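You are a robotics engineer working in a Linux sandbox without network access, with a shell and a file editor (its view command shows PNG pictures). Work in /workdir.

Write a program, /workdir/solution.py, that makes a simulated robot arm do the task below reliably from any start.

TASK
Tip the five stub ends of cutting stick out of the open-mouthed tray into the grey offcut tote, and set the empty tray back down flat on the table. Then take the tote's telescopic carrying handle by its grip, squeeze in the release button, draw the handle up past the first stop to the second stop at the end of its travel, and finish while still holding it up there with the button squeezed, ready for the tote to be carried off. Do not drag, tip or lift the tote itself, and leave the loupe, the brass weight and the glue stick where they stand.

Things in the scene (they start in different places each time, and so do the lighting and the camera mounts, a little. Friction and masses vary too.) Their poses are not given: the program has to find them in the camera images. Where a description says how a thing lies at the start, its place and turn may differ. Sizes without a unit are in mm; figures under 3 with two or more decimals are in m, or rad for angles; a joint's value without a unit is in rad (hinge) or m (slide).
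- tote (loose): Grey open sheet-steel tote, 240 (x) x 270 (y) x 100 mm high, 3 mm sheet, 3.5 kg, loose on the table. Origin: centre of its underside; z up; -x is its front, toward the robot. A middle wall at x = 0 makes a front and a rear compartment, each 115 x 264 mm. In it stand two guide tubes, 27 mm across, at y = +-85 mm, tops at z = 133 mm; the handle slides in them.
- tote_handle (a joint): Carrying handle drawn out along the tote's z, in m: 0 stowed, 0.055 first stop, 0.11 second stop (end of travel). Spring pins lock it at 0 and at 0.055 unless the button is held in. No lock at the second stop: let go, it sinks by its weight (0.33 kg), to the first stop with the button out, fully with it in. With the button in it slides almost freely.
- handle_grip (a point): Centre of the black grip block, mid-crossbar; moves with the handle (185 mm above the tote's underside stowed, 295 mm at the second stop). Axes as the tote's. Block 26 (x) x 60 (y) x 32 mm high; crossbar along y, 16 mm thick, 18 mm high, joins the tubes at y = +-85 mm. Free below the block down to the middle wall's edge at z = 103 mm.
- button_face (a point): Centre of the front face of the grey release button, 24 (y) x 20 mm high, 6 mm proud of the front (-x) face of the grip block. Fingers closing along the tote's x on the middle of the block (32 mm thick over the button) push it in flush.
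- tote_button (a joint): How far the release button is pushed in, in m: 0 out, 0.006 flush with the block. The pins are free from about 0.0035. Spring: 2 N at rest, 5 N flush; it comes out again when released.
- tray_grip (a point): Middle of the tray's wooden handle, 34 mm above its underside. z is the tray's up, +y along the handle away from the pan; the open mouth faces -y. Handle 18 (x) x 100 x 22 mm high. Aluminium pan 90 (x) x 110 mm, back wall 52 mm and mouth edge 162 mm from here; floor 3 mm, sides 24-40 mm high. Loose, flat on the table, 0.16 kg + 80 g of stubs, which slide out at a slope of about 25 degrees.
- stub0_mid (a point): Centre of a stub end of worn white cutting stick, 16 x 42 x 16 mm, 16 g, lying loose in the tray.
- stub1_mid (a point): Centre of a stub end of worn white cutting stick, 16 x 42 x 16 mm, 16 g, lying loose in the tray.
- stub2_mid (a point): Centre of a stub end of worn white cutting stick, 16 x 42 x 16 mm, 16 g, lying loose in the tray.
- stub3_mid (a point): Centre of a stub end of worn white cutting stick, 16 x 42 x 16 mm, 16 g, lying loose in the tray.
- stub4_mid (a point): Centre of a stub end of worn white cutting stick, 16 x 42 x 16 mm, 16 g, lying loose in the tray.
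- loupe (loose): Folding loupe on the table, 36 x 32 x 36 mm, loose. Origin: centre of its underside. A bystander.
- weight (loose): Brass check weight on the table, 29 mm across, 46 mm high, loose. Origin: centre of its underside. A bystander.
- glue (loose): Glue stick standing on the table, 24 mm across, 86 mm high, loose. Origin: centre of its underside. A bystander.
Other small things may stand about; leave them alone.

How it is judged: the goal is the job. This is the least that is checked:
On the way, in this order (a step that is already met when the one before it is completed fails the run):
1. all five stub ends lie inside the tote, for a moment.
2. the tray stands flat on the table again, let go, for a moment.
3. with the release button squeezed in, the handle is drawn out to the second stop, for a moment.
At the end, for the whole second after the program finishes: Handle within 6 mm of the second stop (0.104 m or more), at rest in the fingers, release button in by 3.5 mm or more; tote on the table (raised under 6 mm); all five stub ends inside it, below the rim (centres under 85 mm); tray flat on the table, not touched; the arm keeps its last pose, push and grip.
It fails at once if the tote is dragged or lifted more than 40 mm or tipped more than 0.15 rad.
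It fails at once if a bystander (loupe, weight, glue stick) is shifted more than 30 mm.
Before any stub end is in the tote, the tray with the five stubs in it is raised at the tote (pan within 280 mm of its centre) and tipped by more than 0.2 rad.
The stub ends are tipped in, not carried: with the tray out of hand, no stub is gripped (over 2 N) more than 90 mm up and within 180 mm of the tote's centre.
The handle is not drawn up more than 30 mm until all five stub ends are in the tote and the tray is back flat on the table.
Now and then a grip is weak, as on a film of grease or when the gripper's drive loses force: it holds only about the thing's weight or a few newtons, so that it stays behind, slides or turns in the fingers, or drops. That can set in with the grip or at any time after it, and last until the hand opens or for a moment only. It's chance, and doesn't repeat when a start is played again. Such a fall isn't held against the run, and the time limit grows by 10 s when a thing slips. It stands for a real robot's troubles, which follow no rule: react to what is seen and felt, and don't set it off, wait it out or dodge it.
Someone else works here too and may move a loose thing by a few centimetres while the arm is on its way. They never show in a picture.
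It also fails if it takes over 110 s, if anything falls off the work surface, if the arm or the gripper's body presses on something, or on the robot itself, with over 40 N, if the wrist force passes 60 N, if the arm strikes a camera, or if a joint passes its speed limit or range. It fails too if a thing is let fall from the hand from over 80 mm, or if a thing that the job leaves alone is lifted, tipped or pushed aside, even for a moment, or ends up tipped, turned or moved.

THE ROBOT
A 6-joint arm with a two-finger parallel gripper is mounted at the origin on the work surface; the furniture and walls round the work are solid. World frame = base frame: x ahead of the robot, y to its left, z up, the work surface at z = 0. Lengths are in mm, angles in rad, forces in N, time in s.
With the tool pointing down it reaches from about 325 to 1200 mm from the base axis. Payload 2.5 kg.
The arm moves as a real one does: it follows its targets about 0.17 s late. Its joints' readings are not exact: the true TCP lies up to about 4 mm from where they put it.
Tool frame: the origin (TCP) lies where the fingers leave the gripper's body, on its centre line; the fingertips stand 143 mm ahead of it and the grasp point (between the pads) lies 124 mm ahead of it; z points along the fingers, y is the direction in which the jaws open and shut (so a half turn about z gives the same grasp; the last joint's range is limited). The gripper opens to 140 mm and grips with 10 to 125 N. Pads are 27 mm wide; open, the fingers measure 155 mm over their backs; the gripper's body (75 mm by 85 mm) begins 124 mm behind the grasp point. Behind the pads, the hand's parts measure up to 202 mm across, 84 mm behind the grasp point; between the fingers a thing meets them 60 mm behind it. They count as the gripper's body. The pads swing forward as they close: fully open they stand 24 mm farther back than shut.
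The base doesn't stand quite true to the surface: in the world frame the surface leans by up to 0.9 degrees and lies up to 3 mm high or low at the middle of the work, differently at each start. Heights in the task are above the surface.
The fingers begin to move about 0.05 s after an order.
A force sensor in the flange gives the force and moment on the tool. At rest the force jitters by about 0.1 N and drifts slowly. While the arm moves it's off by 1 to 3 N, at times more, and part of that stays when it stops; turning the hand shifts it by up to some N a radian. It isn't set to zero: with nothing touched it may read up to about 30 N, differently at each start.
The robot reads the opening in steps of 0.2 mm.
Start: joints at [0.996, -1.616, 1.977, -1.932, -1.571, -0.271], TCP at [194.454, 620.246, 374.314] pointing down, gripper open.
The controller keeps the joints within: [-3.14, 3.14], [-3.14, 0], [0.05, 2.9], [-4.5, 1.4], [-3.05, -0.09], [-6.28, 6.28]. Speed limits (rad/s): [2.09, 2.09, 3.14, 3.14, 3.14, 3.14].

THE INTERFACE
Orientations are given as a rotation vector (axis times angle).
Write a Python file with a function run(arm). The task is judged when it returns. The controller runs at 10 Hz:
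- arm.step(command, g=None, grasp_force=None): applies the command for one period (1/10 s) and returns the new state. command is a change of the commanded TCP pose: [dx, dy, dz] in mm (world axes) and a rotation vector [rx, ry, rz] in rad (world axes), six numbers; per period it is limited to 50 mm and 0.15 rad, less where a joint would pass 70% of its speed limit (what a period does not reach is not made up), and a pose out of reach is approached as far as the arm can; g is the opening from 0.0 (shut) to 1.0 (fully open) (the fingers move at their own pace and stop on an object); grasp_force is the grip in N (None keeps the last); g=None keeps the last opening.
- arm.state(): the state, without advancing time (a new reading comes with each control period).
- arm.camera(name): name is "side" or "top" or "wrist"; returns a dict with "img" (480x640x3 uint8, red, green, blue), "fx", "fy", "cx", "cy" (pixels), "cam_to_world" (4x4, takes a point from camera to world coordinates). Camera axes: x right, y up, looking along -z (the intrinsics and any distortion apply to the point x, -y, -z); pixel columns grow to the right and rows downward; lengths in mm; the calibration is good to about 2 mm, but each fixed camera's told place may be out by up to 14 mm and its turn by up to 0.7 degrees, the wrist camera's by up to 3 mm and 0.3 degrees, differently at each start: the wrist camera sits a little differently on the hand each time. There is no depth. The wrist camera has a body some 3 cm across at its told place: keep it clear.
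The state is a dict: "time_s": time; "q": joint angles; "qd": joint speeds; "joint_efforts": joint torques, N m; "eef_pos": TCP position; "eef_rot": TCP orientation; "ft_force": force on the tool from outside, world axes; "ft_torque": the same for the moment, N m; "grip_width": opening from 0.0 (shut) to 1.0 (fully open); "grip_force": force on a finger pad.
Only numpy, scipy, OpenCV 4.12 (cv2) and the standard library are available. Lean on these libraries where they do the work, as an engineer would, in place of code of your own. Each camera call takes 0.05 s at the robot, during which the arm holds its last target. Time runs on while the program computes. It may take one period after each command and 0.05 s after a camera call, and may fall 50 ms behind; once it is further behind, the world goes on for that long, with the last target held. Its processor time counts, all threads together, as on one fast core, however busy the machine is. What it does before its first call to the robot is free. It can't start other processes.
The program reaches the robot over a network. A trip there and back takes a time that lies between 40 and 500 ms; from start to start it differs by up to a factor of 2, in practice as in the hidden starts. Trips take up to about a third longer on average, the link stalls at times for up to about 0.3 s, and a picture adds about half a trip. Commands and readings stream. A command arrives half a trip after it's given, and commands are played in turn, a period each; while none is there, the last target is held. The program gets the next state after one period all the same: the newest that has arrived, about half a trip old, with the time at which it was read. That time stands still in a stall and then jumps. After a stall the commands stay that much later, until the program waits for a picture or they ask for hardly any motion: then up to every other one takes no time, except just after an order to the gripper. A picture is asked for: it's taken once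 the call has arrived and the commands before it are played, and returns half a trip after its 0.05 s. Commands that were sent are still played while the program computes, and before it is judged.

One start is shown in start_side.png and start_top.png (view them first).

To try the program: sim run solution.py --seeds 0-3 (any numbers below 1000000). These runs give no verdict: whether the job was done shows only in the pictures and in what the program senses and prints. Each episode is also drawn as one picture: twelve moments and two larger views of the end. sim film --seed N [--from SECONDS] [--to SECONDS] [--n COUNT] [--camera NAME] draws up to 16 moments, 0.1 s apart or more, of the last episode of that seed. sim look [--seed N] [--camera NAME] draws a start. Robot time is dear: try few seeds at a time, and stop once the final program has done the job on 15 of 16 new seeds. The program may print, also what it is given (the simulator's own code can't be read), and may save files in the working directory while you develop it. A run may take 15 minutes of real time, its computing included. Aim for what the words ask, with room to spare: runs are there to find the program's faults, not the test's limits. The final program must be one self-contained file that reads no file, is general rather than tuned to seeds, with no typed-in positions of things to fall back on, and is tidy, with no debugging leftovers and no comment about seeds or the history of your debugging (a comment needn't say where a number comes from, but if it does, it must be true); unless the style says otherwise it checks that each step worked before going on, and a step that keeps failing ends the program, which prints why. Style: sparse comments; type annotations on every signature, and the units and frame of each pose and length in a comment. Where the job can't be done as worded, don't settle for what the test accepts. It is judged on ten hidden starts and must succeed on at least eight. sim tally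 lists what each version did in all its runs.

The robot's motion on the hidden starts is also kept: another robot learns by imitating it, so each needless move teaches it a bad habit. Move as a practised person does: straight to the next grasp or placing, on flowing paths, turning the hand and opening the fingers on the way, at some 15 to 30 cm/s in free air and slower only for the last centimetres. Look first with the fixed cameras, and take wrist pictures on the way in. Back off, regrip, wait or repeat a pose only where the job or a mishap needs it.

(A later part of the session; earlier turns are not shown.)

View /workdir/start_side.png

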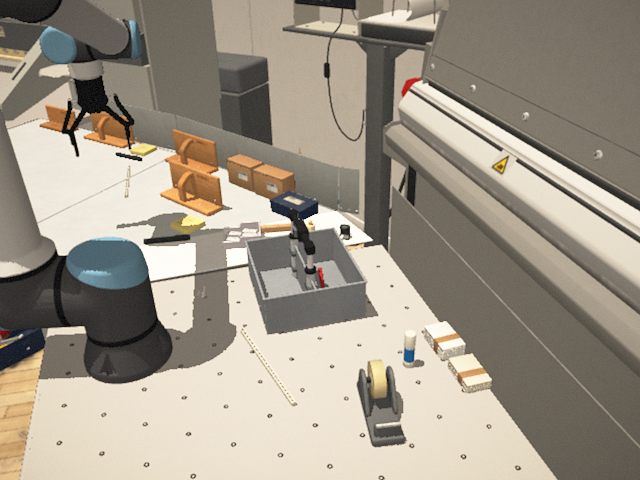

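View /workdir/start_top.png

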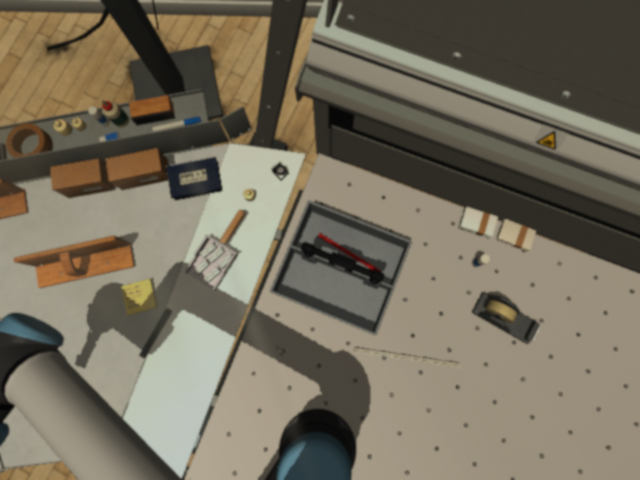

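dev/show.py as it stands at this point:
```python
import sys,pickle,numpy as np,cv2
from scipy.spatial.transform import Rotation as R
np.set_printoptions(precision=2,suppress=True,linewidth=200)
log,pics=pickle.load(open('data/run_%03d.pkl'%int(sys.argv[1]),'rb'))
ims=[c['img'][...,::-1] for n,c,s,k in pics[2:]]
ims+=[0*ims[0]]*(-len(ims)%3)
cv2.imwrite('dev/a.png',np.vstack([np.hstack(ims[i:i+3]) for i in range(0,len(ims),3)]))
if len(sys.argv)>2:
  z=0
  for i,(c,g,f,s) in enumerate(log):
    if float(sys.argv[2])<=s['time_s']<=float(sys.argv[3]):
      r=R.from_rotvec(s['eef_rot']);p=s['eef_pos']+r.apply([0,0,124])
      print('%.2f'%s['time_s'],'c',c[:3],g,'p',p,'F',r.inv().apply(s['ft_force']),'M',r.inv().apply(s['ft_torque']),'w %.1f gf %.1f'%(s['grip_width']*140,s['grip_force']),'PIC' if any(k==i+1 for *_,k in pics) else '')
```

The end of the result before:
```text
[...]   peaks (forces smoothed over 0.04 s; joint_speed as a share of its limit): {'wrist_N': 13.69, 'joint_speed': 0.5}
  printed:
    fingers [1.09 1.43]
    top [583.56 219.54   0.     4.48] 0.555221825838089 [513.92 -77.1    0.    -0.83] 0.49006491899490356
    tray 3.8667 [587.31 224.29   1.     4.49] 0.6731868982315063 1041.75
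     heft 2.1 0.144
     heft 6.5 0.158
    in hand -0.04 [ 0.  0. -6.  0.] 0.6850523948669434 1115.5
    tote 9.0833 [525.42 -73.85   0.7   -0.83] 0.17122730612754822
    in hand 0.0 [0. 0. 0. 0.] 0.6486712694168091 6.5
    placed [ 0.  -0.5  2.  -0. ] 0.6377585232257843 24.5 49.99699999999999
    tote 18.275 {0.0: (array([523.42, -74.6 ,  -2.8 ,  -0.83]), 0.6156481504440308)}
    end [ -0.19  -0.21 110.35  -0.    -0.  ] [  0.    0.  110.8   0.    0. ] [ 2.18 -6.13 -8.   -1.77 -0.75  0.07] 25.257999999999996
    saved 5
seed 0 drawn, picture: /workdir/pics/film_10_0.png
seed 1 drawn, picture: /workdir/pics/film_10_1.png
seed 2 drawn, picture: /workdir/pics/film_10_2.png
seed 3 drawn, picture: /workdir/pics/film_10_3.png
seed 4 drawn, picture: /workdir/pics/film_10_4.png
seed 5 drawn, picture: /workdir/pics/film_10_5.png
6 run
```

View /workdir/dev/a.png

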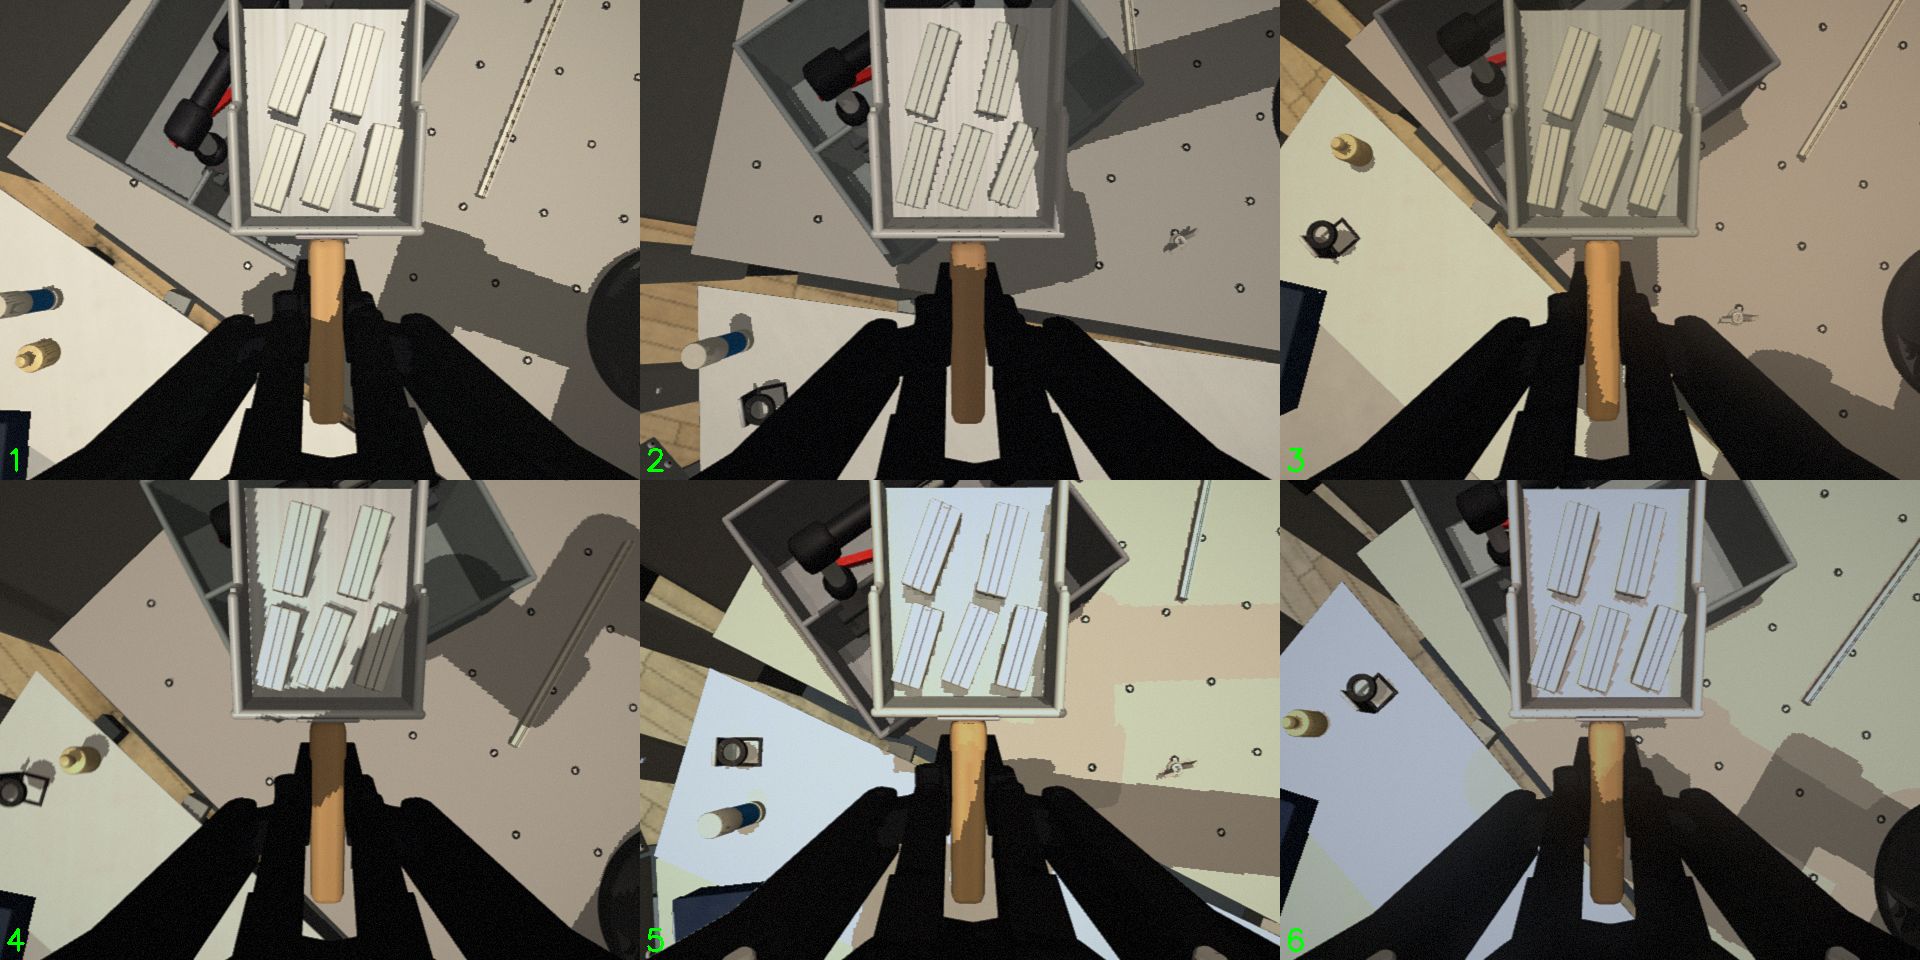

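```bash
cd /workdir; python3 dev/show.py 1 21 40 | cut -c1-150; echo; python3 dev/show.py 6 20 40 | cut -c1-150; for k in 2 3 4 5; do echo; python3 dev/show.py $k 19 40 | grep -A9 ' 0.0 p' | sed -n '1p;9p'; python3 dev/show.py $k 19 40 | tail -1; done
```

View /workdir/pics/film_10_3.png

```text
21.04 c [0. 0. 0.] 0.0 p [ 487.3  -110.76  190.59] F [ 0.18 -6.87 -0.19] M [ 0.1   0.01 -0.05] w 60.0 gf 0.0 
21.16 c [0. 0. 0.] None p [ 487.33 -110.78  190.37] F [ 0.54 -7.   -0.39] M [ 0.1   0.02 -0.06] w 60.0 gf 0.0 
21.27 c [0. 0. 0.] None p [ 487.33 -110.78  190.32] F [ 0.29 -6.78  0.13] M [ 0.1   0.04 -0.05] w 60.0 gf 0.0 
21.38 c [0. 0. 0.] None p [ 487.34 -110.79  190.31] F [ 0.89 -7.02 -0.44] M [ 0.1   0.03 -0.06] w 52.1 gf 0.0 
21.46 c [0. 0. 0.] None p [ 487.29 -110.78  190.3 ] F [ 0.43 -3.49 -4.52] M [-1.17  0.01 -0.05] w 31.5 gf 1.8 
21.57 c [0. 0. 0.] None p [ 487.2  -110.78  190.43] F [ 0.17  0.69 -7.78] M [-2.11 -0.14  0.02] w 25.3 gf 24.4 
21.64 c [0. 0. 0.] None p [ 487.2  -110.78  190.44] F [ 0.15  0.82 -7.7 ] M [-2.06 -0.14  0.03] w 25.3 gf 24.3 
21.77 c [-0.   -0.    1.99] None p [ 487.2  -110.78  190.44] F [ 0.12  0.81 -7.98] M [-2.07 -0.15  0.04] w 25.3 gf 24.3 
21.87 c [ 0.   -0.    5.09] None p [ 487.2  -110.78  190.44] F [ 0.47  0.86 -7.41] M [-2.05 -0.12  0.03] w 25.3 gf 24.3 
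21.95 c [-0.    0.    8.22] None p [ 487.2  -110.78  190.44] F [ 0.1   0.75 -7.84] M [-2.08 -0.13  0.03] w 25.3 gf 24.3 
22.07 c [ 0.   -0.   11.34] None p [ 487.19 -110.78  190.47] F [ 0.58 -0.33 -4.97] M [-1.66  0.    0.03] w 25.3 gf 24.2 
22.14 c [ 0.    0.   12.75] None p [ 487.07 -110.7   190.66] F [ 2.37 -5.47  3.46] M [0.18 0.52 0.02] w 25.3 gf 24.5 
22.28 c [ 0.    0.   12.75] None p [ 487.02 -110.71  194.31] F [ 1.92 -4.95  3.3 ] M [0.21 0.69 0.02] w 25.3 gf 24.6 
22.38 c [ 0.    0.   12.75] None p [ 486.96 -110.72  200.25] F [ 2.78 -3.23  4.27] M [-0.12  0.88  0.03] w 25.3 gf 24.7 
22.48 c [ 0.    0.   11.92] None p [ 486.87 -110.74  209.12] F [ 4.41 -1.28  2.66] M [-0.78  1.16  0.02] w 25.3 gf 25.0 
22.59 c [ 0.    0.   10.13] None p [ 486.74 -110.77  221.19] F [ 5.25 -0.09  3.31] M [-1.7   1.48  0.01] w 25.3 gf 25.4 
22.67 c [0.   0.   8.34] None p [ 486.65 -110.78  230.29] F [4.78 0.56 3.04] M [-1.78  1.42  0.01] w 25.3 gf 25.5 
22.77 c [0.   0.   6.56] None p [ 486.73 -110.76  243.91] F [2.96 0.45 4.26] M [-1.89  1.18  0.03] w 25.3 gf 25.5 
22.88 c [0.   0.   4.77] None p [ 486.75 -110.75  256.22] F [3.87 0.86 4.22] M [-1.94  1.1   0.02] w 25.3 gf 25.5 
22.97 c [0.   0.   2.98] None p [ 486.76 -110.75  266.62] F [3.63 0.54 2.93] M [-1.97  1.06  0.02] w 25.3 gf 25.5 
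23.08 c [0.   0.   1.22] None p [ 486.76 -110.75  277.99] F [3.24 1.52 3.6 ] M [-1.95  1.07  0.03] w 25.3 gf 25.5 
23.17 c [0. 0. 0.] None p [ 486.75 -110.75  284.69] F [3.82 0.95 3.29] M [-1.97  1.09  0.03] w 25.3 gf 25.5 
23.28 c [0. 0. 0.] None p [ 486.74 -110.74  292.  ] F [3.56 0.44 3.27] M [-1.99  1.11  0.03] w 25.3 gf 25.5 
23.39 c [0. 0. 0.] None p [ 486.73 -110.74  296.61] F [3.93 0.5  2.84] M [-1.99  1.12  0.04] w 25.3 gf 25.5 
23.48 c [0. 0. 0.] None p [ 486.72 -110.74  298.75] F [3.56 0.91 3.26] M [-1.99  1.13  0.04] w 25.3 gf 25.5 
23.58 c [0. 0. 0.] None p [ 486.71 -110.74  300.  ] F [4.29 0.82 3.56] M [-1.92  1.2   0.04] w 25.3 gf 25.5 
23.68 c [0. 0. 0.] None p [ 486.73 -110.76  300.37] F [4.1  0.03 3.63] M [-1.71  1.25  0.02] w 25.3 gf 25.4 
23.77 c [0. 0. 0.] None p [ 486.72 -110.76  300.47] F [4.45 0.61 3.52] M [-1.69  1.27  0.04] w 25.3 gf 25.4 
23.88 c [0. 0. 0.] None p [ 486.72 -110.76  300.51] F [4.24 0.47 3.25] M [-1.68  1.26  0.02] w 25.3 gf 25.4 
23.98 c [0. 0. 0.] None p [ 486.72 -110.76  300.53] F [ 4.29 -0.02  3.19] M [-1.66  1.28  0.03] w 25.3 gf 25.4 
24.08 c [0. 0. 0.] None p [ 486.72 -110.75  300.53] F [3.74 0.07 3.23] M [-1.69  1.28  0.03] w 25.3 gf 25.4 
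24.18 c [0. 0. 0.] None p [ 486.72 -110.75  300.53] F [4.07 0.47 3.44] M [-1.67  1.28  0.03] w 25.3 gf 25.5 
24.25 c [0. 0. 0.] None p [ 486.72 -110.76  300.53] F [4.19 0.38 3.34] M [-1.67  1.27  0.03] w 25.3 gf 25.5 
24.39 c [0. 0. 0.] None p [ 486.72 -110.76  300.53] F [3.78 0.07 3.46] M [-1.68  1.27  0.03] w 25.3 gf 25.5 
24.48 c [0. 0. 0.] None p [ 486.72 -110.76  300.53] F [4.11 0.15 3.14] M [-1.67  1.25  0.03] w 25.3 gf 25.5 
24.55 c [0. 0. 0.] None p [ 486.72 -110.76  300.53] F [4.16 0.44 3.55] M [-1.67  1.27  0.03] w 25.3 gf 25.5 
24.68 c [0.  0.  0.3] None p [ 486.72 -110.75  300.53] F [4.2  0.38 3.52] M [-1.68  1.25  0.03] w 25.3 gf 25.5 
24.75 c [0.  0.  0.3] None p [ 486.72 -110.76  300.53] F [4.08 0.38 3.26] M [-1.67  1.27  0.03] w 25.3 gf 25.5 
24.88 c [0.  0.  0.3] None p [ 486.72 -110.76  300.53] F [3.7  0.41 3.33] M [-1.66  1.28  0.03] w 25.3 gf 25.5 
24.99 c [0.  0.  0.3] None p [ 486.73 -110.76  300.54] F [3.97 0.62 3.6 ] M [-1.66  1.26  0.05] w 25.3 gf 25.5 
25.07 c [0.  0.  0.3] None p [ 486.72 -110.76  300.64] F [4.12 0.12 3.45] M [-1.65  1.28  0.04] w 25.3 gf 25.5 
25.15 c [0.  0.  0.3] None p [ 486.7  -110.74  300.72] F [ 4.13 -1.52  6.19] M [-1.09  1.47  0.05] w 25.3 gf 25.1 
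25.29 c [0.  0.  0.3] None p [ 486.65 -110.72  300.8 ] F [ 5.01 -5.05 12.22] M [0.15 1.79 0.03] w 25.1 gf 24.8 
25.39 c [0. 0. 0.] None p [ 486.62 -110.7   300.86] F [ 6.09 -7.13 16.57] M [1.03 2.03 0.03] w 25.1 gf 24.9 
25.45 c [0. 0. 0.] None p [ 486.61 -110.62  300.89] F [ 4.81 -8.25 18.22] M [1.41 1.59 0.05] w 25.1 gf 24.9 
25.52 c [0. 0. 0.] None p [ 486.57 -110.51  300.93] F [ 4.07 -9.39 20.63] M [1.75 1.29 0.04] w 25.1 gf 25.0 

20.06 c [0. 0. 0.] None p [ 521.99 -105.49  187.71] F [-11.82 -17.78   6.34] M [ 0.56 -0.3   0.24] w 41.9 gf 0.0 
20.15 c [0. 0. 0.] None p [ 521.84 -105.39  187.8 ] F [-12.   -26.15  -3.92] M [ 3.28 -0.5   0.59] w 25.4 gf 24.5 
20.24 c [0. 0. 0.] None p [ 521.83 -105.38  187.8 ] F [-12.09 -25.4   -1.14] M [ 3.1  -0.47  0.6 ] w 25.4 gf 24.3 
20.35 c [0.   0.   1.99] None p [ 521.83 -105.38  187.8 ] F [-12.06 -25.3   -1.55] M [ 3.07 -0.47  0.6 ] w 25.4 gf 24.2 
20.46 c [-0.    0.    5.09] None p [ 521.83 -105.38  187.81] F [-11.83 -24.91  -1.63] M [ 3.08 -0.47  0.6 ] w 25.4 gf 24.2 
20.55 c [0.   0.   8.22] None p [ 521.83 -105.38  187.81] F [-12.37 -25.08  -1.79] M [ 3.07 -0.48  0.6 ] w 25.4 gf 24.2 
20.66 c [ 0.   -0.   11.34] None p [ 521.73 -105.32  187.95] F [-11.35 -18.19   9.8 ] M [ 0.59 -0.23  0.58] w 25.3 gf 24.5 
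20.74 c [ 0.    0.   12.75] None p [ 521.71 -105.3   189.1 ] F [-11.47 -17.65  10.22] M [ 0.38 -0.12  0.6 ] w 25.3 gf 24.4 
20.86 c [ 0.    0.   12.75] None p [ 521.73 -105.29  193.84] F [-10.43 -16.84  10.69] M [0.29 0.05 0.58] w 25.3 gf 24.5 
20.96 c [ 0.    0.   12.75] None p [ 521.77 -105.27  201.07] F [ -9.88 -17.43  10.71] M [0.3  0.26 0.59] w 25.3 gf 24.5 
21.07 c [ 0.    0.   11.92] None p [ 521.84 -105.25  212.02] F [ -9.32 -17.62  10.68] M [0.45 0.53 0.61] w 25.3 gf 24.5 
21.15 c [ 0.    0.   10.13] None p [ 521.89 -105.22  221.83] F [ -8.71 -18.13   9.59] M [0.57 0.79 0.6 ] w 25.3 gf 24.5 
21.27 c [0.   0.   8.34] None p [ 521.97 -105.18  236.36] F [ -6.94 -18.77  10.22] M [0.6  1.14 0.61] w 25.3 gf 24.5 
21.35 c [0.   0.   6.56] None p [ 522.02 -105.15  246.81] F [ -5.86 -17.61  10.69] M [0.6  1.44 0.62] w 25.3 gf 24.5 
21.46 c [0.   0.   4.77] None p [ 522.08 -105.11  259.75] F [ -4.87 -17.17  10.35] M [0.56 1.75 0.6 ] w 25.3 gf 24.6 
21.56 c [0.   0.   2.98] None p [ 522.13 -105.07  270.32] F [ -4.67 -18.35   9.61] M [0.44 2.02 0.61] w 25.3 gf 24.6 
21.66 c [0.   0.   1.22] None p [ 522.16 -105.04  279.24] F [ -2.99 -16.74   9.91] M [0.3  2.25 0.62] w 25.3 gf 24.6 
21.73 c [0. 0. 0.] None p [ 522.18 -105.02  284.79] F [ -3.69 -16.75  10.68] M [0.23 2.38 0.63] w 25.3 gf 24.6 
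21.83 c [0. 0. 0.] None p [ 522.21 -105.    290.62] F [ -2.84 -16.9   10.05] M [0.15 2.54 0.62] w 25.3 gf 24.6 
21.95 c [0. 0. 0.] None p [ 522.17 -105.03  295.14] F [ -4.3  -16.71   9.14] M [0.18 2.21 0.57] w 25.3 gf 24.5 
22.06 c [0. 0. 0.] None p [ 522.17 -105.03  297.28] F [ -3.04 -15.84   9.71] M [0.12 2.23 0.57] w 25.3 gf 24.6 
22.16 c [0. 0. 0.] None p [ 522.18 -105.04  297.99] F [ -3.82 -14.86  12.6 ] M [-0.18  2.21  0.56] w 25.3 gf 24.6 
22.26 c [0. 0. 0.] None p [ 522.06 -105.09  298.02] F [ -4.8  -13.66  13.23] M [-0.65  1.75  0.51] w 25.3 gf 24.5 
22.34 c [0. 0. 0.] None p [ 522.04 -105.09  298.02] F [ -5.22 -13.55  13.71] M [-0.72  1.71  0.51] w 25.3 gf 24.6 
22.47 c [0. 0. 0.] None p [ 522.04 -105.09  298.03] F [ -5.23 -13.59  13.67] M [-0.78  1.73  0.5 ] w 25.3 gf 24.6 
22.57 c [0. 0. 0.] None p [ 522.03 -105.09  298.02] F [ -5.18 -13.56  13.94] M [-0.79  1.72  0.51] w 25.3 gf 24.6 
22.66 c [0. 0. 0.] None p [ 522.04 -105.09  298.03] F [ -5.26 -13.61  13.81] M [-0.79  1.76  0.51] w 25.3 gf 24.6 
22.77 c [0. 0. 0.] None p [ 522.03 -105.09  298.03] F [ -4.87 -13.67  13.74] M [-0.79  1.73  0.51] w 25.3 gf 24.6 
22.86 c [0. 0. 0.] None p [ 522.03 -105.09  298.03] F [ -5.12 -13.56  13.95] M [-0.8   1.74  0.51] w 25.3 gf 24.6 

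21.57 c [0. 0. 0.] 0.0 p [463.88 -93.18 190.05] F [-5.13  6.02 29.77] M [-0.46 -0.25 -0.03] w 60.0 gf 0.0 
22.38 c [-0.    0.    8.22] None p [463.87 -92.97 190.  ] F [-3.94 12.45 23.01] M [-2.76  0.17  0.21] w 25.3 gf 24.4 
24.68 c [0. 0. 0.] None p [463.61 -93.43 300.21] F [-2.27 -0.5  38.04] M [1.65 0.54 0.14] w 25.3 gf 24.6 

20.47 c [0. 0. 0.] 0.0 p [500.93 -54.05 187.47] F [ 8.46 -2.64  7.93] M [ 0.06 -0.06 -0.08] w 60.0 gf 0.0 
21.25 c [0.   0.   5.09] None p [500.98 -54.06 187.4 ] F [ 8.26 -1.34  4.94] M [-0.63 -0.04 -0.07] w 25.3 gf 25.4 
23.37 c [0. 0. 0.] None p [500.92 -53.94 297.6 ] F [ 5.85 -8.07 16.29] M [ 1.99 -0.84 -0.09] w 25.3 gf 25.1 

20.58 c [0. 0. 0.] 0.0 p [ 502.4  -185.17  183.42] F [-6.26  3.78 25.69] M [0.4  0.09 0.09] w 60.0 gf 0.0 
21.36 c [ 0.   -0.    5.09] None p [ 502.42 -185.14  183.36] F [-5.98  0.23 20.9 ] M [1.56 0.14 0.08] w 25.3 gf 25.6 
24.87 c [0. 0. 0.] None p [ 501.89 -184.89  293.73] F [-8.02  7.89 42.17] M [-1.25 -0.26  0.1 ] w 25.3 gf 24.9 

19.77 c [0. 0. 0.] 0.0 p [523.38 -74.58 182.44] F [ 14.   -22.79   3.91] M [1.34 0.95 1.  ] w 60.0 gf 0.0 
20.57 c [0.   0.   8.22] None p [523.56 -74.7  182.41] F [ 12.81 -27.11   7.67] M [2.4  0.6  0.73] w 25.3 gf 26.5 
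22.57 c [0. 0. 0.] None p [523.23 -74.81 292.55] F [ 16.35 -28.7   11.8 ] M [3.13 1.6  0.93] w 25.3 gf 26.1
```

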